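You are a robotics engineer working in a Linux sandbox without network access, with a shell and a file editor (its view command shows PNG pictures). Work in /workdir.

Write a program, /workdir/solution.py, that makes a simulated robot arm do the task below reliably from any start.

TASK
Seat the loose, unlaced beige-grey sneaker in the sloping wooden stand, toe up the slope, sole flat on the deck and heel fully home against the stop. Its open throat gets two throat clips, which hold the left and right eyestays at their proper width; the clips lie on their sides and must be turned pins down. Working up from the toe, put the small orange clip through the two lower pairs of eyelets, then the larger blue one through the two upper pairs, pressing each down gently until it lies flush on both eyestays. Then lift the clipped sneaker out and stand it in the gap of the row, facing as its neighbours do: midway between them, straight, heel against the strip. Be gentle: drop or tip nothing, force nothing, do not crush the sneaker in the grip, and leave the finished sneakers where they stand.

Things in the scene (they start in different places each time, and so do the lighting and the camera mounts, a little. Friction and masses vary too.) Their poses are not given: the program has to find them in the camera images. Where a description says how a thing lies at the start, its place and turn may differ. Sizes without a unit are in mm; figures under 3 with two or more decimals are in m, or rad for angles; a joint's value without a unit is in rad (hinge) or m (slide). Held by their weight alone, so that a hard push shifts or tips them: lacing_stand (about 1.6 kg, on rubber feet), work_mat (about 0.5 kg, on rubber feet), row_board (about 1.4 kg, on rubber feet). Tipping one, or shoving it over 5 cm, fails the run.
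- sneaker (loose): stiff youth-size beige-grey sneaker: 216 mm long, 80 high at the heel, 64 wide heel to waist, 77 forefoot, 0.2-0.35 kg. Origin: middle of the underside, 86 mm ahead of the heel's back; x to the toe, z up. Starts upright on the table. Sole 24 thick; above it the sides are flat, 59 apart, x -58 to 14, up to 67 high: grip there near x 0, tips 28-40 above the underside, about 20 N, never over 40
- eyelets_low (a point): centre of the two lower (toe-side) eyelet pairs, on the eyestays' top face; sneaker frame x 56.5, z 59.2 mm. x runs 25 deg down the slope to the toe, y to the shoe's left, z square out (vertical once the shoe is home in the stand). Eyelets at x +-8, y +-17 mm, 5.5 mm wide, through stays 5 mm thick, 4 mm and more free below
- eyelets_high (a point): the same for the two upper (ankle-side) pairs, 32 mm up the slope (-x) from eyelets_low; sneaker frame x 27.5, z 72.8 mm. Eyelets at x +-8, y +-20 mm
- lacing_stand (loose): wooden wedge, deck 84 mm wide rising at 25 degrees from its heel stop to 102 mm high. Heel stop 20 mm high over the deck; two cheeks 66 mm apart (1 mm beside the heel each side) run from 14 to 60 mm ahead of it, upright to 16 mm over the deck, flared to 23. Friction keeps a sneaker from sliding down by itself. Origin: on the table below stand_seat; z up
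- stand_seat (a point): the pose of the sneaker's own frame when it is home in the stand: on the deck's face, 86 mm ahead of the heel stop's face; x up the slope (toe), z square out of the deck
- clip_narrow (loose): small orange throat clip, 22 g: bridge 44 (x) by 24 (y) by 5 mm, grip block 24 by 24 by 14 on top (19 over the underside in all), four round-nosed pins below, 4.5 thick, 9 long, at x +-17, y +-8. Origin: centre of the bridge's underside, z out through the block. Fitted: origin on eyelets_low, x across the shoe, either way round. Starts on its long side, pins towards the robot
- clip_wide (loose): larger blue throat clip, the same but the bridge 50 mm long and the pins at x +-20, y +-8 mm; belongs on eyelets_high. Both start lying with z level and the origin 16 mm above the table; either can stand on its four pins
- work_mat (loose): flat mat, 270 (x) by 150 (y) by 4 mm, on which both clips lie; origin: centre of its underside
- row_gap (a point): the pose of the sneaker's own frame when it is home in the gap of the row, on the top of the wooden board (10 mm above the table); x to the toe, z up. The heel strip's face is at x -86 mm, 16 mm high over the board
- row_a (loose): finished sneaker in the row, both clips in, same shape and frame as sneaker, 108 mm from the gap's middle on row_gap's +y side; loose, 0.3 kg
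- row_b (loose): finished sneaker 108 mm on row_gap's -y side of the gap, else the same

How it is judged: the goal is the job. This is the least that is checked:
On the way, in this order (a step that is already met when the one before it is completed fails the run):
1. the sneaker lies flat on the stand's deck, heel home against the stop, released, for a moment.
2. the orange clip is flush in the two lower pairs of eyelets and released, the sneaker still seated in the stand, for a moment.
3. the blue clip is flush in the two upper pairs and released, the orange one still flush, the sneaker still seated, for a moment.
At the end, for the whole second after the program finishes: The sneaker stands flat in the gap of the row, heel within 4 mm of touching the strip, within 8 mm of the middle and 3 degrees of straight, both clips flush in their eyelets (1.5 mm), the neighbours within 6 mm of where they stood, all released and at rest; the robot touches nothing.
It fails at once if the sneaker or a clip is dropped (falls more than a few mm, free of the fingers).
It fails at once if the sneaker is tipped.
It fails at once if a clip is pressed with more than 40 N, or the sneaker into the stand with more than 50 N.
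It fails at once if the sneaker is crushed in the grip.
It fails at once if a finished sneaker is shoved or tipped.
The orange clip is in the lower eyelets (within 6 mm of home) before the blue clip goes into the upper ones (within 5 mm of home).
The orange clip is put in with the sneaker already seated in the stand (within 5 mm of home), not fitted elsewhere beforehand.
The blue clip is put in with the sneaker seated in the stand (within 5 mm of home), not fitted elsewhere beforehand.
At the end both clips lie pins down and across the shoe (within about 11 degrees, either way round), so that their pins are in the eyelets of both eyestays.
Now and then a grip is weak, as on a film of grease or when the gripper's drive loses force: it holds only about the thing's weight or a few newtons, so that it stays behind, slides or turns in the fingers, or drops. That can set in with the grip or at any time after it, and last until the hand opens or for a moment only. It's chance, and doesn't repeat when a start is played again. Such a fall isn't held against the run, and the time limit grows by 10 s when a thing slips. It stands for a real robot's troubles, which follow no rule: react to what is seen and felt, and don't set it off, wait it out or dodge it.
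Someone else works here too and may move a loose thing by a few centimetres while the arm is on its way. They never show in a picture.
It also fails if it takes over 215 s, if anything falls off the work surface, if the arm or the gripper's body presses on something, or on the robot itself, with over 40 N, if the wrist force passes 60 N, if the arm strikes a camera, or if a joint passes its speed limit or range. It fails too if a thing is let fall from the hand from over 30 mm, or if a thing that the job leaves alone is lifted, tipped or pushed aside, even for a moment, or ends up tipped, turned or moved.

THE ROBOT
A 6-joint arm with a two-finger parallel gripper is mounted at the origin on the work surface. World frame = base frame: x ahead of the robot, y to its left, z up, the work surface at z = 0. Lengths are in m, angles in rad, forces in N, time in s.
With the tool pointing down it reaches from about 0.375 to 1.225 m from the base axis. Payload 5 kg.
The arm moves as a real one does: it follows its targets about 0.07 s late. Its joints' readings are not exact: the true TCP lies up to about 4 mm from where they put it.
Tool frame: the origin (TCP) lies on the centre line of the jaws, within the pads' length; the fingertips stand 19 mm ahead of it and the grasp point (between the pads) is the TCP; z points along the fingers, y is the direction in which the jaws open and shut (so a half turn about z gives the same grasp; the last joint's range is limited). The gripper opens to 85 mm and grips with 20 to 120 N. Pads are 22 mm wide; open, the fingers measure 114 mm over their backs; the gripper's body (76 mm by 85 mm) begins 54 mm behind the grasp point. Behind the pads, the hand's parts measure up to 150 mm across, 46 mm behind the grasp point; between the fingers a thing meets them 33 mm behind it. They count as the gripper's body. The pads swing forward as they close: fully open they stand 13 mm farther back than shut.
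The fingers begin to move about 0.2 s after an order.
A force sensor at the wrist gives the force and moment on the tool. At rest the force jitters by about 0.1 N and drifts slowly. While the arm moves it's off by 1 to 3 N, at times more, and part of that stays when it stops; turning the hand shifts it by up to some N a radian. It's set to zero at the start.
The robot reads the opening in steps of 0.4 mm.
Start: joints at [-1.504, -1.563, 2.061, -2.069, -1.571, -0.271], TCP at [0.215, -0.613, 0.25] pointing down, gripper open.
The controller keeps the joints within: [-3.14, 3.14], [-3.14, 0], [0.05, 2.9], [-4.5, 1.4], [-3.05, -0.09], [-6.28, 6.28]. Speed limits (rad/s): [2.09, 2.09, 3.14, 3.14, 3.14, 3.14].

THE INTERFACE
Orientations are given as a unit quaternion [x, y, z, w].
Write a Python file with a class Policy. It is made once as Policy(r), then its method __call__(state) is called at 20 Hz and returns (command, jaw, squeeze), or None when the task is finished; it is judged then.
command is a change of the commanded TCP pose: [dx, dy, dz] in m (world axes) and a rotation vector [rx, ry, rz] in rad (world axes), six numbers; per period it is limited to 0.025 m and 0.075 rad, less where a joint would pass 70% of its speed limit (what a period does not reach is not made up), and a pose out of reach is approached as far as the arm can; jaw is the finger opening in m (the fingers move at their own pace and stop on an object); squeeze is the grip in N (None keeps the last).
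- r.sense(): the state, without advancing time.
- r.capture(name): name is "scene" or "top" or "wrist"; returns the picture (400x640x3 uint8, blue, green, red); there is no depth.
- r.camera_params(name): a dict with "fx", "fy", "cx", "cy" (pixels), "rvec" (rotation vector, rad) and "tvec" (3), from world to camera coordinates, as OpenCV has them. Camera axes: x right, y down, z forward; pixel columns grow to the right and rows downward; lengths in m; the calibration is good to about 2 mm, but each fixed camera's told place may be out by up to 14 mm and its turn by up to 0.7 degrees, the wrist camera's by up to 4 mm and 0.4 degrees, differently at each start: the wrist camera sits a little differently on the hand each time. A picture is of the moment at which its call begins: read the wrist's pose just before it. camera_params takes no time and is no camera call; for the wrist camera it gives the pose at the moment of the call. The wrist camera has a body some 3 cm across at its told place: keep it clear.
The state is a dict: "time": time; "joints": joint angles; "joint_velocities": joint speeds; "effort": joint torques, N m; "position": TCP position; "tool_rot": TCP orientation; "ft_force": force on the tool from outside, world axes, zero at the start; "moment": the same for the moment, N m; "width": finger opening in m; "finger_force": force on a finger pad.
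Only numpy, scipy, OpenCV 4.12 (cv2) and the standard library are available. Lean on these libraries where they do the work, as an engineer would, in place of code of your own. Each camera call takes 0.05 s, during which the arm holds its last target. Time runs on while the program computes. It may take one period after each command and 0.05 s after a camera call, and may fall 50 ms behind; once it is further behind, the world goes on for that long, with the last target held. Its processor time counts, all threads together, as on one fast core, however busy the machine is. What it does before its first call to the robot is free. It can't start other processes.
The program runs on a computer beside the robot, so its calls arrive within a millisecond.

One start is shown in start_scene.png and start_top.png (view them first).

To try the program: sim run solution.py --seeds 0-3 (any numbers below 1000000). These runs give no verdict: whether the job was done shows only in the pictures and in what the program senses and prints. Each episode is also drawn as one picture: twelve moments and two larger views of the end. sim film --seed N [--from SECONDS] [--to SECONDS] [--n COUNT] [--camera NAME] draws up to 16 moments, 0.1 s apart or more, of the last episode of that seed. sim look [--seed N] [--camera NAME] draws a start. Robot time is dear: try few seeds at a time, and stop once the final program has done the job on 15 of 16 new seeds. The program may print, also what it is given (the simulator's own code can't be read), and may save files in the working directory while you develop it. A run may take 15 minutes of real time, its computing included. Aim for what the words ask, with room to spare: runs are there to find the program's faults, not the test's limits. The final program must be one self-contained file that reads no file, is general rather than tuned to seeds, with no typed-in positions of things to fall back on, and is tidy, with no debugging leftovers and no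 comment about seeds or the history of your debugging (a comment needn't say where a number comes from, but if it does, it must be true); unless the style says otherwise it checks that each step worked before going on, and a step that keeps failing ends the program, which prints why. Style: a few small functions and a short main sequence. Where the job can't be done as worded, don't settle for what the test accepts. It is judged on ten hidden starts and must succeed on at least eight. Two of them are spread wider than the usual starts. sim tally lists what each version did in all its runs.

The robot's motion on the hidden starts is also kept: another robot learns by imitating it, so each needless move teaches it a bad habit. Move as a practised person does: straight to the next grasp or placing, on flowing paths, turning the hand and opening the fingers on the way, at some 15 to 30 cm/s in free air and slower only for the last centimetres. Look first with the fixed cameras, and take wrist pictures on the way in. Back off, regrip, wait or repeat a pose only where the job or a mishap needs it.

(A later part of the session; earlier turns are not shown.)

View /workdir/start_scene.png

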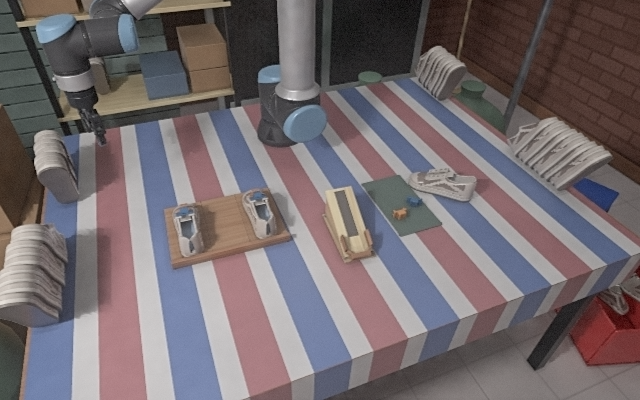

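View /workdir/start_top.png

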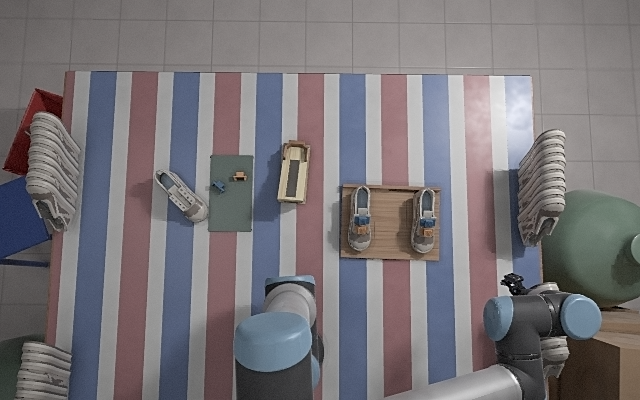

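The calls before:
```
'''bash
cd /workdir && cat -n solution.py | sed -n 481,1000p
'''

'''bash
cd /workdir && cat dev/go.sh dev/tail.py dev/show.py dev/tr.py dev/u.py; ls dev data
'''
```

```text
   481	
   482	
   483	def to_polar(pose):
   484	    """Radius, bearing and height of the TCP, the hand's lean (two angles) and its spin."""
   485	    axis = -pose[:3, 2]
   486	    lean = np.array([-axis[1], axis[0]]) / np.sinc(np.arccos(np.clip(axis[2], -1, 1)) / np.pi)
   487	    spin = heading((inv(turn(*lean)) @ pose)[:3, 0])
   488	    return np.r_[norm(pose[:2, 3]), heading(pose[:3, 3]), pose[2, 3], lean, spin]
   489	
   490	
   491	def from_polar(p):
   492	    return frame((p[0] * np.cos(p[1]), p[0] * np.sin(p[1]), p[2]), (p[3], p[4], 0)) @ turn(z=p[5]) @ FLIP
   493	
   494	
   495	def joints(hand):
   496	    """The arm's joint angles for a hand pose (the last one only up to a constant)."""
   497	    upper, fore, side, drop, shoulder_height, wrist_to_tcp = 0.613, 0.572, 0.174, 0.12, 0.181, 0.27
   498	    axis = hand[:3, 2]
   499	    wrist = hand[:3, 3] - wrist_to_tcp * axis
   500	    base = heading(wrist) - np.arcsin(min(1, side / norm(wrist[:2])))
   501	    ahead, left, _ = turn(z=base)[:3, :3].T
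   502	    pitch = np.arctan2(axis @ ahead, -axis[2])
   503	    link = np.cos(pitch) * ahead + (0, 0, np.sin(pitch))
   504	    end = wrist - drop * link
   505	    end = (end @ ahead, end[2] - shoulder_height)
   506	    elbow = np.arccos(np.clip((norm(end) ** 2 - upper ** 2 - fore ** 2) / (2 * upper * fore), -1, 1))
   507	    shoulder = -heading(end) - np.arctan2(fore * np.sin(elbow), upper + fore * np.cos(elbow))
   508	    return np.array([base, shoulder, elbow, -np.pi / 2 - shoulder - elbow - pitch,
   509	                     np.arcsin(axis @ left) - np.pi / 2, heading(link @ hand[:3, :2])])
   510	
   511	
   512	def polar_near(pose, start):
   513	    """The pose in polar form, with the least spin from start that the last joint's range allows."""
   514	    p = to_polar(pose)
   515	    spins = p[5] + 2 * np.pi * np.arange(-1, 2)
   516	    p[5] = min(spins[np.abs(spins - p[1] + 0.3) < 5.4], key=lambda spin: abs(spin - start[5]))
   517	    return p
   518	
   519	
   520	class Arm:
   521	    """Smooth motion: a lead point runs from goal to goal and the commanded pose is its moving average."""
   522	
   523	    def __init__(self, robot):
   524	        self.robot, self.state = robot, robot.sense()
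   525	        self.jaw, self.squeeze, self.mount = OPEN, 25, np.eye(4)
   526	        self.watch_grip = False
   527	        self.sent, self.lead = self.hand, to_polar(self.hand)
   528	        self.trail = deque([self.lead] * len(SMOOTHING), len(SMOOTHING))
   529	
   530	    @property
   531	    def hand(self):
   532	        return frame(self.state["position"], Rotation.from_quat(self.state["tool_rot"]).as_rotvec())
   533	
   534	    @property
   535	    def force(self):
   536	        return np.array(self.state["ft_force"])
   537	
   538	    def aim(self, pose):
   539	        """Make a nearby pose the next command, without smoothing."""
   540	        self.lead = polar_near(pose, self.lead)
   541	        self.trail.extend([self.lead] * len(SMOOTHING))
   542	
   543	    def tick(self, count=1, guarded=False):
   544	        for _ in range(count):
   545	            self.trail.append(self.lead)
   546	            before, self.sent = self.sent, from_polar(SMOOTHING @ np.array(self.trail))
   547	            yield np.r_[self.sent[:3, 3] - before[:3, 3], rotation(self.sent @ inv(before))], self.jaw, self.squeeze
   548	            if self.watch_grip and self.state["finger_force"] < 0.5 * self.squeeze:
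   549	                raise Slip("the grip has given way")
   550	            if guarded and norm(self.force) > 18 and self.force @ (self.sent - before)[:3, 3] < 0:
   551	                self.aim(shift(*self.force / norm(self.force) * MM) @ self.hand)
   552	                raise Mishap("the hand has run into something")
   553	
   554	    def move(self, pose, speed=FAST, until=0.0):
   555	        """Head for a pose. Returns in full flow, when the lead is there or the hand is within until of it."""
   556	        goal, share = polar_near(pose, self.lead), 0
   557	        while share < 1 and apart(self.hand, pose) >= until:
   558	            way = goal - self.lead
   559	            duration = max(norm(way[:3] * (1, self.lead[0], 1)) / speed, norm(way[3:]) / TURN_RATE)
   560	            share = PERIOD / max(duration, PERIOD)
   561	            swing = joints(from_polar(self.lead + share * way)) - joints(from_polar(self.lead))
   562	            share /= max(1, np.max(np.abs(np.sin(swing)) / (JOINT_RATES * PERIOD)))
   563	            self.lead = self.lead + share * way
   564	            yield from self.tick(guarded=True)
   565	
   566	    def settle(self):
   567	        yield from self.tick(len(SMOOTHING), guarded=True)
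   568	
   569	    def turning(self, hand):
   570	        """How far the hand has to turn to reach a pose."""
   571	        return norm((polar_near(hand, self.lead) - self.lead)[3:])
   572	
   573	    def press(self, axes, direction, force, travel, zero, lean=(0, 0, 0)):
   574	        """Creep along a direction of the axes until pushed back by force, yielding sideways. False if it never is."""
   575	        self.watch_grip = False
   576	        along, lean, start = axes[:3, :3] @ direction, axes[:3, :3] @ lean, self.sent
   577	        while (self.sent[:3, 3] - start[:3, 3]) @ along < travel:
   578	            felt = self.force - zero
   579	            push = -felt @ along
   580	            if push > force:
   581	                self.aim(self.hand)
   582	                return True
   583	            side = felt + push * along + lean
   584	            give = side * max(0, 1 - 0.7 / max(norm(side), 1e-6)) * 0.015 * MM
   585	            step = along * CREEP * PERIOD * np.clip(1 - push / force, 0.3, 1) + give.clip(-0.3 * MM, 0.3 * MM)
   586	            self.aim(shift(*step) @ self.sent)
   587	            yield from self.tick()
   588	        return False
   589	
   590	    def grip(self, width, squeeze):
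   591	        """Come to rest and close on a thing of this width."""
   592	        yield from self.tick(4, guarded=True)
   593	        self.jaw, self.squeeze, widths = width - 12 * MM, squeeze, []
   594	        while len(widths) < 7 or (np.ptp(widths[-3:]) > 0.5 * MM and len(widths) < 40):
   595	            yield from self.tick()
   596	            widths.append(self.state["width"])
   597	        if abs(widths[-1] - width) > 4 * MM:
   598	            raise Mishap(f"the fingers closed to {widths[-1] / MM:.0f} mm instead of {width / MM:.0f}")
   599	        self.watch_grip = True
   600	
   601	    def holds_something(self):
   602	        return self.state["width"] > self.jaw + 8 * MM
   603	
   604	    def release(self, opening):
   605	        self.jaw, self.watch_grip = opening, False
   606	        for _ in range(20):
   607	            yield from self.tick()
   608	            if self.state["width"] > self.jaw - 8 * MM:
   609	                break
   610	
   611	    def look(self):
   612	        """A wrist picture with the fingers masked out."""
   613	        self.state = self.robot.sense()
   614	        view = capture(self.robot, "wrist", self.mount)
   615	        view.hide(fingers(self.state["width"]), self.hand)
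   616	        return view
   617	
   618	    def calibrate(self):
   619	        """Find how the wrist camera sits on the hand from where it sees the pads."""
   620	        view, hand, shapes = capture(self.robot, "wrist"), self.hand, [(darkness, pads(self.state["width"]))]
   621	        view.hidden[335:] = 1
   622	        spread = np.r_[3 * MM, 3 * MM, 3 * MM, 0.02 * DEG, 0.02 * DEG, 0.2 * DEG]
   623	        fits = [fit(view, shapes, hand @ shift(*guess), hand, spread, (6, 4, 2)) for guess in grid((-2, 2), (-2, 2), (0,))]
   624	        seen, _ = max(fits, key=lambda result: result[1])
   625	        self.mount = view.from_world @ seen @ inv(view.from_world @ hand)
   626	
   627	
   628	# ---------------------------------------------------------------- the job
   629	
   630	Grasp = namedtuple("Grasp", "hand width squeeze opening")  # hand: its pose in the frame of the thing
   631	Load = namedtuple("Load", "model bulk grasp")
   632	SNEAKER_GRASP = Grasp(shift(z=50 * MM) @ FLIP, 59 * MM, 25, OPEN)
   633	HAND_SKIN = skin(HAND_BULK)
   634	LEANS = (47, 55, 62)
   635	NUDGES = np.array([(0, 0), (0, 1), (0, -1), (1, 0), (-1, 0)]) * 1.5 * MM
   636	
   637	
   638	def clip_grasp(clip, lie, lean):
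   639	    """A grasp that leans from the clip's z towards its y, with the pads just clear of its bridge and its far side."""
   640	    y = -9.5 + 18.5 * np.sin(lean) + 11 * abs(np.cos(lean))
   641	    z, width = (-8, 2 * clip.half_length) if lie is ON_BACK else (7.5 + 18.5 * np.cos(lean) + 11 * np.sin(lean), 24)
   642	    hand = shift(0, y * MM, z * MM) @ turn(x=-lean) @ turn(z=90 * DEG) @ FLIP
   643	    return Grasp(hand, width * MM, 40, (width + 16) * MM)
   644	
   645	
   646	class Job:
   647	    """What is known of the scene, and the steps of the work."""
   648	
   649	    def __init__(self, robot):
   650	        self.robot, self.arm = robot, Arm(robot)
   651	        self.sneaker = self.seat = self.gap = self.mat = None
   652	        self.clips, self.fitted = {}, 0  # poses of the clips that lie loose, by name; number of clips in the sneaker
   653	        self.load = self.in_hand = None  # what the hand holds, and its pose in the hand
   654	
   655	    def survey(self):
   656	        view = capture(self.robot, "top")
   657	        self.gap = find(view, ROW, shift(z=BOARD_TOP))
   658	        view.hide(corners(BOARD_BULK + ROW_BULK), self.gap)
   659	        self.seat = find(view, STAND, shift(z=SEAT_HEIGHT) @ turn(y=-SLOPE))
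   660	        view.hide([DECK], self.seat)
   661	        self.sneaker, self.mat = find(view, SNEAKER, np.eye(4)), find(view, MAT, np.eye(4))
   662	        view.hidden |= 1 - view.silhouette([box((-150, 150), (-85, 85), (0, 25))], self.mat)
   663	        for clip in CLIPS:
   664	            self.clips[clip.model.name] = spot_clip(view, clip, self.mat, 0.2, ON_SIDE)
   665	            if self.clips[clip.model.name] is None:
   666	                raise Stuck(f"the {clip.model.name} is not on the mat")
   667	
   668	    # ---- getting about
   669	
   670	    def clearance(self, hands, ignore=None):
   671	        """The least gap between the hand, with its load, and the things around it."""
   672	        things = [(self.seat, STAND_BULK), (self.gap, BOARD_BULK + ROW_BULK)]
   673	        things += [(pose, CLIP_BULK) for name, pose in self.clips.items() if name != ignore]
   674	        things += [] if self.sneaker is None else [(self.sneaker, SNEAKER_BULK)]
   675	        body = np.vstack([HAND_SKIN, apply(self.in_hand, skin(self.load.bulk))]) if self.load else HAND_SKIN
   676	        points = np.vstack([apply(hand, body) for hand in hands])
   677	        return min(gap_to(apply(inv(pose), points), bulk) for pose, bulk in things)
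   678	
   679	    def has_room(self, hand, clip, margin):
   680	        """Whether the hand can come down to a clip at this pose without striking anything or folding the arm too far."""
   681	        way_in = [hand, hand @ shift(z=-0.04), shift(z=0.04) @ hand @ shift(z=-0.07)]
   682	        return (hand[2, 2] < -0.42 and max(joints(pose)[2] for pose in way_in) < 2.8 - 4 * margin
   683	                and self.clearance(way_in, clip.model.name) > margin)
   684	
   685	    def travel(self, pose):
   686	        """Go to a pose, arching over whatever is in the way; out of and into tight places it goes straight up and down."""
   687	        start = self.arm.lead
   688	        goal = polar_near(pose, start)
   689	        gaps = [self.clearance([end]) for end in (from_polar(start), pose)]
   690	        margin = np.clip(0.8 * min(gaps), 0.008, 0.02)
   691	        first, last = (0.2 if gap > margin else 0 for gap in gaps)
   692	        for rise in np.arange(0, 0.2, 0.02):
   693	            vias = start + np.outer((first, 1 - last), goal - start) + (0, 0, rise, 0, 0, 0)
   694	            ramps = [np.linspace(via, end, 3) for via, end, share in zip(vias, (start, goal), (first, last)) if share]
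   695	            if self.clearance(map(from_polar, np.vstack([np.linspace(*vias, 10)] + ramps))) >= margin:
   696	                break
   697	        for via in vias if rise else ():
   698	            yield from self.arm.move(from_polar(via))
   699	        yield from self.arm.move(pose)
   700	
   701	    def home_in(self, pose, far, near, see, name):
   702	        """Pass through the hand poses far(pose) and near(pose), correcting a thing's pose with a picture at each."""
   703	        yield from self.travel(far(pose))
   704	        for station, distance, angle in ((far, 25 * MM, 25 * DEG), (near, 5 * MM, 6 * DEG)):
   705	            for _ in range(4):
   706	                yield from self.arm.move(station(pose), EASY)
   707	                before, pose = pose, see(self.arm.look(), pose)
   708	                if pose is None:
   709	                    pose = before
   710	                    yield from self.arm.tick(2)
   711	                elif not differs(before, pose, distance, angle):
   712	                    break
   713	            else:
   714	                raise Mishap(f"the {name} is not where it was")
   715	        return pose
   716	
   717	    # ---- holding things
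   718	
   719	    def take(self, model, bulk, grasp, pose, speed):
   720	        yield from self.arm.move(pose @ grasp.hand, speed)
   721	        yield from self.arm.grip(grasp.width, grasp.squeeze)
   722	        self.load, self.in_hand = Load(model, bulk, grasp), inv(grasp.hand)
   723	
   724	    def holding_at(self, pose):
   725	        return pose @ inv(self.in_hand)
   726	
   727	    def check_hold(self, view, afresh=False):
   728	        """See in a wrist picture that the load has not slipped. Returns the picture with the load masked out."""
   729	        hand, (model, bulk, grasp) = self.arm.hand, self.load
   730	        pose = track_held(view, model, hand @ self.in_hand, hand)
   731	        slipped = pose is None or differs(pose, hand @ self.in_hand, (3 if afresh else 2) * MM, 3.5 * DEG)
   732	        if pose is not None and (afresh or slipped):
   733	            self.in_hand = inv(hand) @ pose
   734	        if slipped:
   735	            raise Slip(f"the {model.name} has slipped in the fingers")
   736	        view.hide(corners(bulk), pose)
   737	        return view
   738	
   739	    def let_go(self):
   740	        pose, load, self.load = self.arm.hand @ self.in_hand, self.load, None
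   741	        yield from self.arm.release(load.grasp.opening)
   742	        return pose
   743	
   744	    def put_down(self, place, axes):
   745	        """Lower the load onto a place, along the z of the axes, and let go. Returns where it was left."""
   746	        def above(height):
   747	            return self.holding_at(shift(*axes[:3, 2] * height) @ place)
   748	
   749	        arm = self.arm
   750	        height = max(0, (inv(axes) @ arm.hand @ self.in_hand)[2, 3])
   751	        if differs(above(height), arm.hand, 0.02, 45 * DEG):
   752	            height = 0.025
   753	            yield from self.travel(above(height))
   754	        yield from arm.move(above(min(height, 0.02)), EASY)
   755	        yield from arm.move(above(min(height, 0.005)), 0.04)
   756	        yield from arm.settle()
   757	        yield from arm.press(axes, (0, 0, -1), 3.5, 0.012, arm.force)
   758	        return (yield from self.let_go())
   759	
   760	    # ---- the sneaker
   761	
   762	    def pick_sneaker(self, lift):
   763	        arm, model, grasp = self.arm, THROATS[self.fitted], SNEAKER_GRASP
   764	        arm.jaw = grasp.opening
   765	        pose = yield from self.home_in(
   766	            self.sneaker, lambda at: at @ shift(z=0.11) @ grasp.hand, lambda at: at @ shift(z=0.055) @ grasp.hand,
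   767	            lambda view, at: track(view, model, at), model.name)
   768	        self.sneaker = pose
   769	        yield from self.take(model, SNEAKER_BULK, grasp, pose, 0.12)
   770	        self.sneaker = None
   771	        yield from arm.move(self.holding_at(pose @ shift(*lift)), 0.12)
   772	        self.check_hold(arm.look(), afresh=True)
   773	
   774	    def nest_sneaker(self, home):
   775	        """Lower the sneaker just ahead of its home, draw the heel back to the stop, set the sole down and let go."""
   776	        arm = self.arm
   777	        yield from arm.move(self.holding_at(home @ shift(x=6 * MM, z=28 * MM)), EASY)
   778	        self.check_hold(arm.look(), afresh=True)
   779	        yield from arm.move(self.holding_at(home @ shift(x=5 * MM, z=9 * MM)), SLOW)
   780	        yield from arm.move(self.holding_at(home @ shift(x=4.5 * MM, z=4 * MM)), 0.025)
   781	        yield from arm.settle()
   782	        zero = arm.force
   783	        yield from arm.press(home, (-1, 0, 0), 3, 12 * MM, zero)
   784	        yield from arm.press(home, (0, 0, -1), 6, 10 * MM, zero, lean=(-2, 0, 0))
   785	        self.sneaker = yield from self.let_go()
   786	        yield from arm.move(arm.sent @ shift(z=-0.075), EASY)
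   787	        self.sneaker = track(arm.look(), THROATS[self.fitted], self.sneaker, 0.01)
   788	        if not self.is_home(home):
   789	            raise Mishap("the sneaker is not home")
   790	
   791	    def is_home(self, home):
   792	        return self.sneaker is not None and not differs(self.sneaker, home, 3 * MM, 2 * DEG)
   793	
   794	    def is_over(self, home):
   795	        return norm((inv(home) @ self.arm.hand @ self.in_hand)[:2, 3] * (0.5, 1)) < 0.02
   796	
   797	    def seat_sneaker(self):
   798	        arm = self.arm
   799	        if self.is_home(self.seat):
   800	            return
   801	        if not self.load:
   802	            yield from self.pick_sneaker((0, 0, 0.055))
   803	        side, sightings = np.sign((inv(self.seat) @ arm.hand)[1, 3]), 0
   804	        yield from self.travel(self.holding_at(self.seat @ shift(0.03, side * 0.13, 0.06)))
   805	        for distance in (0.125, 0.085):
   806	            yield from arm.move(self.holding_at(self.seat @ shift(0.015, 0, 0.05)), EASY, distance)
   807	            seat = track(self.check_hold(arm.look()), STAND, self.seat, spread=ON_TABLE)
   808	            if seat is not None:
   809	                self.seat, sightings = seat, sightings + 1
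   810	        if not sightings:
   811	            self.seat = find(capture(self.robot, "scene"), STAND, shift(z=SEAT_HEIGHT) @ turn(y=-SLOPE))
   812	            raise Mishap("the stand is not where it was")
   813	        yield from arm.move(self.holding_at(self.seat @ shift(0.008, 0, 0.045)), EASY)
   814	        yield from self.nest_sneaker(self.seat)
   815	
   816	    def shelve_sneaker(self):
   817	        if self.is_home(self.gap):
   818	            return
   819	        if not self.load:
   820	            yield from self.pick_sneaker((0.012, 0, 0.045))
   821	        self.gap = yield from self.home_in(
   822	            self.gap, lambda at: self.holding_at(at @ shift(0.008, 0, 0.125)), lambda at: self.holding_at(at @ shift(0.008, 0, 0.09)),
   823	            lambda view, at: track(self.check_hold(view), NEIGHBOURS, at), NEIGHBOURS.name)
   824	        yield from self.nest_sneaker(self.gap)
   825	
   826	    def refuge(self):
   827	        """The nearest place where the sneaker in the hand can be stood."""
   828	        for home in (self.seat, self.gap):
   829	            if self.is_over(home):
   830	                return home @ shift(x=4 * MM)
   831	        now = self.arm.hand @ self.in_hand
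   832	        below = frame((*now[:2, 3], 0), (0, 0, heading(now[:3, 1]) - 90 * DEG))
   833	        for offset in sorted(grid(range(-300, 301, 30), range(-300, 301, 30), (0,)), key=norm):
   834	            place = shift(*offset) @ below
   835	            if place[0, 3] < 0.8 and joints(self.holding_at(place))[2] < 2.65 and self.clearance([self.holding_at(place)]) > 0.012:
   836	                return place
   837	        raise Stuck("there is no room to put the sneaker down")
   838	
   839	    # ---- the clips
   840	
   841	    def choose_grasp(self, clip, pose, leans, margin):
   842	        """The first of the leans that has room, as (grasp, the clip's pose the way round that it is for), or None."""
   843	        lie = lie_of(pose)
   844	        ways = [pose] if lie is ON_SIDE else [pose, pose @ turn(z=np.pi)]
   845	        for lean in leans:
   846	            grasp = clip_grasp(clip, lie, lean * DEG)
   847	            for way in sorted(ways, key=lambda at: self.arm.turning(at @ grasp.hand)):
   848	                if self.has_room(way @ grasp.hand, clip, margin):
   849	                    return grasp, way
   850	        return None
   851	
   852	    def see_clip(self, view, clip, near, radius, lies):
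   853	        view.hide([DECK] + corners(SNEAKER_BULK), self.seat)
   854	        view.hide(corners(BOARD_BULK + ROW_BULK), self.gap)
   855	        pose = track_clip(view, clip, near, radius, lies)
   856	        if pose is not None:
   857	            self.clips[clip.model.name] = pose
   858	        return pose
   859	
   860	    def pick_clip(self, clip, grasp, pose, lift):
   861	        arm, name = self.arm, clip.model.name
   862	
   863	        def see(view, near):
   864	            seen = self.see_clip(view, clip, near, 0.08, [lie_of(near)])
   865	            if seen is not None and lie_of(near) is not ON_SIDE and seen[:3, 0] @ near[:3, 0] < 0:
   866	                seen = seen @ turn(z=np.pi)
   867	            if seen is not None and not self.has_room(seen @ grasp.hand, clip, 0.006):
   868	                raise Mishap(f"there is no room for the hand at the {name}")
   869	            return seen
   870	
   871	        arm.jaw = grasp.opening
   872	        pose = yield from self.home_in(
   873	            pose, lambda at: shift(z=0.04) @ at @ grasp.hand @ shift(z=-0.07),
   874	            lambda at: shift(z=0.005) @ at @ grasp.hand @ shift(z=-0.03), see, name)
   875	        yield from self.take(clip.model, CLIP_BULK, grasp, pose, SLOW)
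   876	        del self.clips[name]
   877	        yield from arm.move(shift(z=lift) @ arm.sent, EASY)
   878	        self.check_hold(arm.look(), afresh=True)
   879	
   880	    def lay_clip(self, clip):
   881	        """Put the clip in the hand down on the mat, the nearest way that leaves it handy for fitting."""
   882	        now = self.arm.hand @ self.in_hand
   883	        spots = [(inv(self.mat) @ now)[:2, 3].clip((-0.105, -0.045), (0.105, 0.045))]
   884	        spots += list(grid((-100, -50, 0, 50, 100), (-40, 40), (0,))[:, :2])
   885	        places = [self.mat @ shift(*spot, MAT_TOP) @ turn(z=yaw) @ lie
   886	                  for spot, yaw, lie in itertools.product(spots, np.arange(12) * 30 * DEG, (ON_SIDE, ON_PINS))]
   887	        for place in sorted(places, key=lambda at: self.arm.turning(self.holding_at(at)) + 6 * apart(at, now)):
   888	            if self.has_room(self.holding_at(place), clip, 0.015) and self.choose_grasp(clip, place, LEANS[:1], 0.026):
   889	                self.clips[clip.model.name] = yield from self.put_down(place, upright(place))
   890	                return
   891	        raise Stuck(f"there is no room to put the {clip.model.name} down")
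   892	
   893	    def fetch_clip(self, clip):
   894	        """Take a clip with the hand leaning as it must for fitting; first turn it on the mat if it can't be had so."""
   895	        arm, name = self.arm, clip.model.name
   896	        lie = lie_of(self.clips[name])
   897	        choice = lie is not ON_BACK and self.choose_grasp(clip, self.clips[name], LEANS, 0.02)
   898	        if not choice:
   899	            leans = (135, 150) if lie is ON_BACK else (90,) if lie is ON_SIDE else (0,)
   900	            if choice := self.choose_grasp(clip, self.clips[name], leans, 0.007):
   901	                yield from self.pick_clip(clip, *choice, lift=0.025)
   902	                yield from self.lay_clip(clip)
   903	                yield from arm.move(shift(z=0.01) @ arm.sent @ shift(z=-0.03), EASY)
   904	                choice = self.choose_grasp(clip, self.clips[name], LEANS, 0.015)
   905	        if not choice:
   906	            raise Stuck(f"the hand can't get at the {name}")
   907	        yield from self.pick_clip(clip, *choice, lift=0.04)
   908	
   909	    def fit_clip(self, clip):
   910	        arm = self.arm
   911	        if not self.load:
   912	            yield from self.fetch_clip(clip)
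   913	        self.sneaker = yield from self.home_in(
   914	            self.sneaker, lambda at: self.holding_at(at @ clip.home @ shift(z=0.065)),
   915	            lambda at: self.holding_at(at @ clip.home @ shift(z=0.03)),
   916	            lambda view, at: track(self.check_hold(view), THROATS[self.fitted], at), "sneaker")
   917	        home = self.sneaker @ clip.home
   918	        yield from arm.move(self.holding_at(home @ shift(z=20 * MM)), 0.1)
   919	        for nudge in NUDGES:
   920	            yield from arm.move(self.holding_at(home @ shift(*nudge, 11 * MM)), 0.04)
   921	            yield from arm.settle()
   922	            yield from arm.press(home, (0, 0, -1), 5, 15 * MM, arm.force)
   923	            view = arm.look()
   924	            view.hide([pin for pin in clip.model.shapes[0][1][2:] if pin[0, 1] > 0], home)
   925	            self.check_hold(view)
   926	            if abs((inv(home) @ arm.hand @ self.in_hand)[2, 3]) < 2.5 * MM:
   927	                break
   928	        else:
   929	            raise Mishap(f"the pins of the {clip.model.name} missed the eyelets")
   930	        yield from self.let_go()
   931	        self.fitted += 1
   932	        yield from arm.move(shift(z=0.04) @ arm.sent @ shift(z=-0.03), EASY)
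   933	
   934	    # ---- mishaps
   935	
   936	    def look_for(self, clip, near):
   937	        """Find a clip, or else the sneaker, that has got away: from where the hand is, then from higher up."""
   938	        arm, name = self.arm, clip.model.name if clip else "sneaker"
   939	        for centre, height in ((None, 0), (near, 0.22), (near, 0.38), (self.mat, 0.38)):
   940	            if centre is not None:
   941	                vantage = frame((*centre[:2, 3], height), (0, 0, arm.lead[5])) @ FLIP @ shift(x=0.02)
   942	                yield from self.travel(vantage)
   943	            yield from arm.settle()
   944	            view = arm.look()
   945	            pose = self.see_clip(view, clip, near, 0.5, LIES) if clip else track_fallen(view, THROATS[self.fitted], near)
   946	            if pose is not None:
   947	                self.sneaker = self.sneaker if clip else pose
   948	                return
   949	        raise Stuck(f"the {name} can't be found, or lies so that it can't be taken")
   950	
   951	    def recover(self, mishap, clip):
   952	        """Put down what is slipping, back off, and look where the thing now is."""
   953	        arm = self.arm
   954	        arm.watch_grip = self.load is not None and not isinstance(mishap, Slip)
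   955	        yield from arm.settle()
   956	        if arm.watch_grip:
   957	            yield from arm.move(shift(z=0.03) @ arm.sent, SLOW)
   958	            return
   959	        near = arm.hand
   960	        if self.load and arm.holds_something():
   961	            if clip and apart(arm.hand, self.sneaker @ clip.home) < 0.06:
   962	                yield from arm.move(shift(z=0.025) @ arm.sent, SLOW)
   963	            with contextlib.suppress(Slip):
   964	                self.check_hold(arm.look(), afresh=True)
   965	            yield from self.lay_clip(clip) if clip else self.put_down(*[self.refuge()] * 2)
   966	            near = arm.hand
   967	        self.load = None
   968	        yield from arm.release(0.05 if clip else OPEN)
   969	        yield from arm.move(shift(z=0.03) @ arm.sent @ shift(z=-0.06), EASY)
   970	        yield from self.look_for(clip, near)
   971	
   972	    def persist(self, step, clip=None):
   973	        """Do a step, recovering from mishaps, up to a few times."""
   974	        mishap = None
   975	        for _ in range(6):
   976	            try:
   977	                if mishap:
   978	                    yield from self.recover(mishap, clip)
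   979	                return (yield from step(clip) if clip else step())
   980	            except Mishap as latest:
   981	                mishap = latest
   982	                print(f"{self.arm.state['time']:.1f} s: {mishap}")
   983	        raise Stuck(f"a step keeps failing: {mishap}")
   984	
   985	    def run(self):
   986	        try:
   987	            self.survey()
   988	            self.arm.calibrate()
   989	            yield from self.persist(self.seat_sneaker)
   990	            for clip in CLIPS:
   991	                yield from self.persist(self.fit_clip, clip)
   992	            yield from self.persist(self.shelve_sneaker)
   993	        except Stuck as stuck:
   994	            print(f"Giving up: {stuck}")
   995	        self.arm.watch_grip = False
   996	        yield from self.arm.tick(len(SMOOTHING))
   997	
   998	
   999	class Policy:
  1000	    def __init__(self, r):
```

```text
cd /workdir; cat solution.py dev/tail.py $2 > dev/dbg.py; sim run dev/dbg.py --seeds $1 > dev/last.log 2>&1
python3 - <<'P'
import re,os
for blk in re.split(r'(?m)^(?=seed \d+: )',open('/workdir/dev/last.log').read()):
    m=re.match(r'seed (\d+)',blk);f=re.findall(r'saved (\S+)',blk)
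    if m:
        open('/workdir/data/log_%s.txt'%m[1],'w').write(blk)
        if f: os.replace(f[-1],'/workdir/data/seed_%s.pkl'%m[1])
P

# ---- development recorder
import pickle as _pk, time as _tm, sys as _sys, traceback as _tb
np.set_printoptions(precision=1,suppress=True,linewidth=170)
_G=dict(views=[],fits=[],trace=[],job=None)
def _t(): return _G['job'].arm.state['time']
def _d(a,b):
    e=inv(a)@b; return '%s %s'%(e[:3,3]/MM,rotation(e)/DEG)
_cap=capture
def capture(robot,name,mount=np.eye(4)):
    v=_cap(robot,name,mount); v.idx=len(_G['views']); _G['views'].append(dict(v=v,t=_t(),name=name,hand=_G['job'].arm.hand)); return v
_fit=fit
def fit(view,shapes,pose,pivot,spread,*a):
    r=_fit(view,shapes,pose,pivot,spread,*a)
    _G['fits'].append(dict(view=view.idx,parts=[p for _,p in shapes],tests=[([k for k in ('ORANGE','BLUE','darkness','on_plain','off_plain') if globals()[k] is t]+[None])[0] for t,_ in shapes],start=pose,pivot=pivot,spread=spread,pose=r[0],q=r[1],hidden=np.packbits(view.hidden))); return r
_search=search
def search(*a):
    r=_search(*a); _G['score']=r[1]; return r
def _q(): return 'v%d s%.2f q%.2f'%(len(_G['views'])-1,_G.get('score',0),max([f['q'] for f in _G['fits'][_G.get('n',0):]]+[0]))
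_track=track
def track(view,model,pose,*a,**k):
    t=_tm.process_time(); _G['n']=len(_G['fits']); r=_track(view,model,pose,*a,**k); print('%.2f  track %s'%(_t(),model.name),_q(),None if r is None else _d(pose,r)+' z%.1f'%(r[2,3]/MM),'%dms'%(1e3*(_tm.process_time()-t))); return r
_th=track_held
def track_held(view,model,pose,hand):
    t=_tm.process_time(); _G['n']=len(_G['fits']); r=_th(view,model,pose,hand); print('%.2f  held %s'%(_t(),model.name),_q(),None if r is None else _d(pose,r),'%dms'%(1e3*(_tm.process_time()-t))); return r
_sc=Job.see_clip
def _see(s,view,clip,pose,*a):
    t=_tm.process_time(); _G['n']=len(_G['fits']); r=_sc(s,view,clip,pose,*a); print('%.2f  see %s'%(_t(),clip.model.name),_q(),None if r is None else _d(pose,r)+' z%.1f'%(r[2,3]/MM),'%dms'%(1e3*(_tm.process_time()-t))); return r
Job.see_clip=_see
_press=Arm.press
def _p(s,axes,direction,force,travel,zero,*a,**k):
    h=s.hand; r=yield from _press(s,axes,direction,force,travel,zero,*a,**k)
    print('%.2f  press'%_t(),direction,r,'moved',axes[:3,:3].T@(s.hand[:3,3]-h[:3,3])/MM,'F',axes[:3,:3].T@(s.force-zero),'lag',axes[:3,:3].T@(s.sent[:3,3]-s.hand[:3,3])/MM); return r
Arm.press=_p
_grip=Arm.grip
def _g(s,*a):
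    yield from _grip(s,*a); print('%.2f  grip w%.1f f%.1f'%(_t(),s.state['width']/MM,s.state['finger_force']),'off',_d(s.sent,s.hand),'F',s.force,'q',s.state['joints'])
Arm.grip=_g
_P=Policy
class Policy(_P):
    def __call__(s,st):
        _G['job']=s.job; a=s.job.arm
        try: c=_P.__call__(s,st)
        except Exception: print(_tb.format_exc()); c=None
        _G['trace'].append(dict(st=st,sent=a.sent,jaw=a.jaw,cmd=None if c is None else c[0]))
        if c is None or (len(_G['trace'])>1 and abs(st['ft_force']).max()>40 and not _G.get('saved')):
            _G['saved']=1
            V=[dict(t=d['t'],name=d['name'],hand=d['hand'],im=d['v'].image.astype('u1'),focal=d['v'].focal,centre=d['v'].centre,fw=d['v'].from_world) for d in _G['views']]
            f='/workdir/data/run_%d.pkl'%(_tm.time_ns()%10**12); _pk.dump((V,_G['fits'],_G['trace']),open(f,'wb')); print('saved',f)
        return c
from u import *
def load(seed):
    V,F,T=pickle.load(open('/workdir/data/seed_%s.pkl'%seed,'rb'));return V,F,T
def view(d): return View(d['im'],d['focal'],d['centre'],d['fw'])
def render(V,F,i,k):
    v=view(V[i]);im=draw(v,[],None,k)
    for f in F:
        if f['view']==i:
            v.hidden=np.unpackbits(f['hidden']).reshape(400,640);draw(v,[(0,p) for p in f['parts']],f['pose'],k,im,(0,255,0) if f['q']>.5 else (0,0,255))
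    cv2.putText(im,'%d t%.1f'%(i,V[i]['t']),(5,20),0,.7,(0,255,255),2);return im
if __name__=='__main__':
    V,F,T=load(sys.argv[1]);ids=[int(a) for a in sys.argv[2:]]
    if ids: tile([render(V,F,i,1.5 if len(ids)>2 else 3) for i in ids],2 if len(ids)>2 else 1)
    else: tile([cv2.resize(render(V,F,i,1),None,fx=.62,fy=.62,interpolation=cv2.INTER_AREA) for i in range(2,len(V))],5)
from show import *
V,F,T=load(sys.argv[1]);a,b=map(float,sys.argv[2:4])
for t in T:
    s=t['st']
    if a<=s['time']<=b: print('%.2f'%s['time'],s['position']/MM,(t['sent'][:3,3]-s['position'])/MM,'F',s['ft_force'],'M',s['moment'],'w%.1f f%.1f j%.0f'%(s['width']/MM,s['finger_force'],t['jaw']/MM))
import sys;sys.path.insert(0,'/workdir')
from solution import *
import solution as S
import pickle,glob,time
np.set_printoptions(precision=2,suppress=True,linewidth=170)
def hand(st): return frame(st['position'],Rotation.from_quat(st['tool_rot']).as_rotvec())
class Fake:
    def __init__(s,d): s.d=d
    def sense(s): return s.d['state']
    def capture(s,n): return s.d[n]
    def camera_params(s,n): return s.d[n+'_p']
def draw(v,shapes,pose,k=3,im=None,col=(0,255,0)):
    if im is None: im=cv2.resize(v.image.astype('u1'),None,fx=k,fy=k,interpolation=cv2.INTER_CUBIC)
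    if pose is None: return im
    body=v.silhouette([p for _,ps in shapes for p in ps],pose)
    for _,parts in shapes:
        p,n=outline(v,parts,pose,v.hidden)
        for u in v.project(p,pose): cv2.circle(im,tuple(np.int32(((u+.5)*k-.5)*16)),10,col,-1,shift=4)
    return im
def tile(ims,n,f='pics/z.png'):
    ims=list(ims)
    while len(ims)%n: ims.append(ims[0]*0)
    cv2.imwrite('/workdir/'+f,np.vstack([np.hstack(ims[i:i+n]) for i in range(0,len(ims),n)]))
def crop(im,c,w,h):
    x=int(np.clip(c[0]-w/2,0,im.shape[1]-w));y=int(np.clip(c[1]-h/2,0,im.shape[0]-h));return im[y:y+h,x:x+w].copy()
data:
log_1.txt
log_2.txt
log_3.txt
log_4.txt
log_5.txt
log_6.txt
log_7.txt
run_649444585720.pkl
seed_1.pkl
seed_2.pkl
seed_2a.pkl
seed_3.pkl
seed_4.pkl
seed_5.pkl
seed_5a.pkl
seed_6.pkl
seed_7.pkl
seed_slip1.pkl
seed_slip2.pkl
start_1799218807324209669.pkl
start_1799218808185136737.pkl
start_1799218822657266045.pkl
start_1799218822675429304.pkl
start_1799218823609990268.pkl
start_1799218823635897716.pkl
start_1799218827860915865.pkl
start_1799218828124332639.pkl
start_1799218828811487458.pkl
start_1799218828813721238.pkl
start_1799218832843282378.pkl
start_1799218833246997674.pkl
start_1799218834027123387.pkl
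start_1799218834074032274.pkl
survey.pkl
survey2.pkl

dev:
a.py
dbg.py
go.sh
grab.py
last.log
s2.py
s2r.py
show.py
survey.py
t1.py
t10.py
t11.py
t12.py
t13.py
t2.py
t3.py
t4.py
t5.py
t6.py
t7.py
t8.py
t9.py
tail.py
tr.py
u.py
vis.py
zoom.py
```

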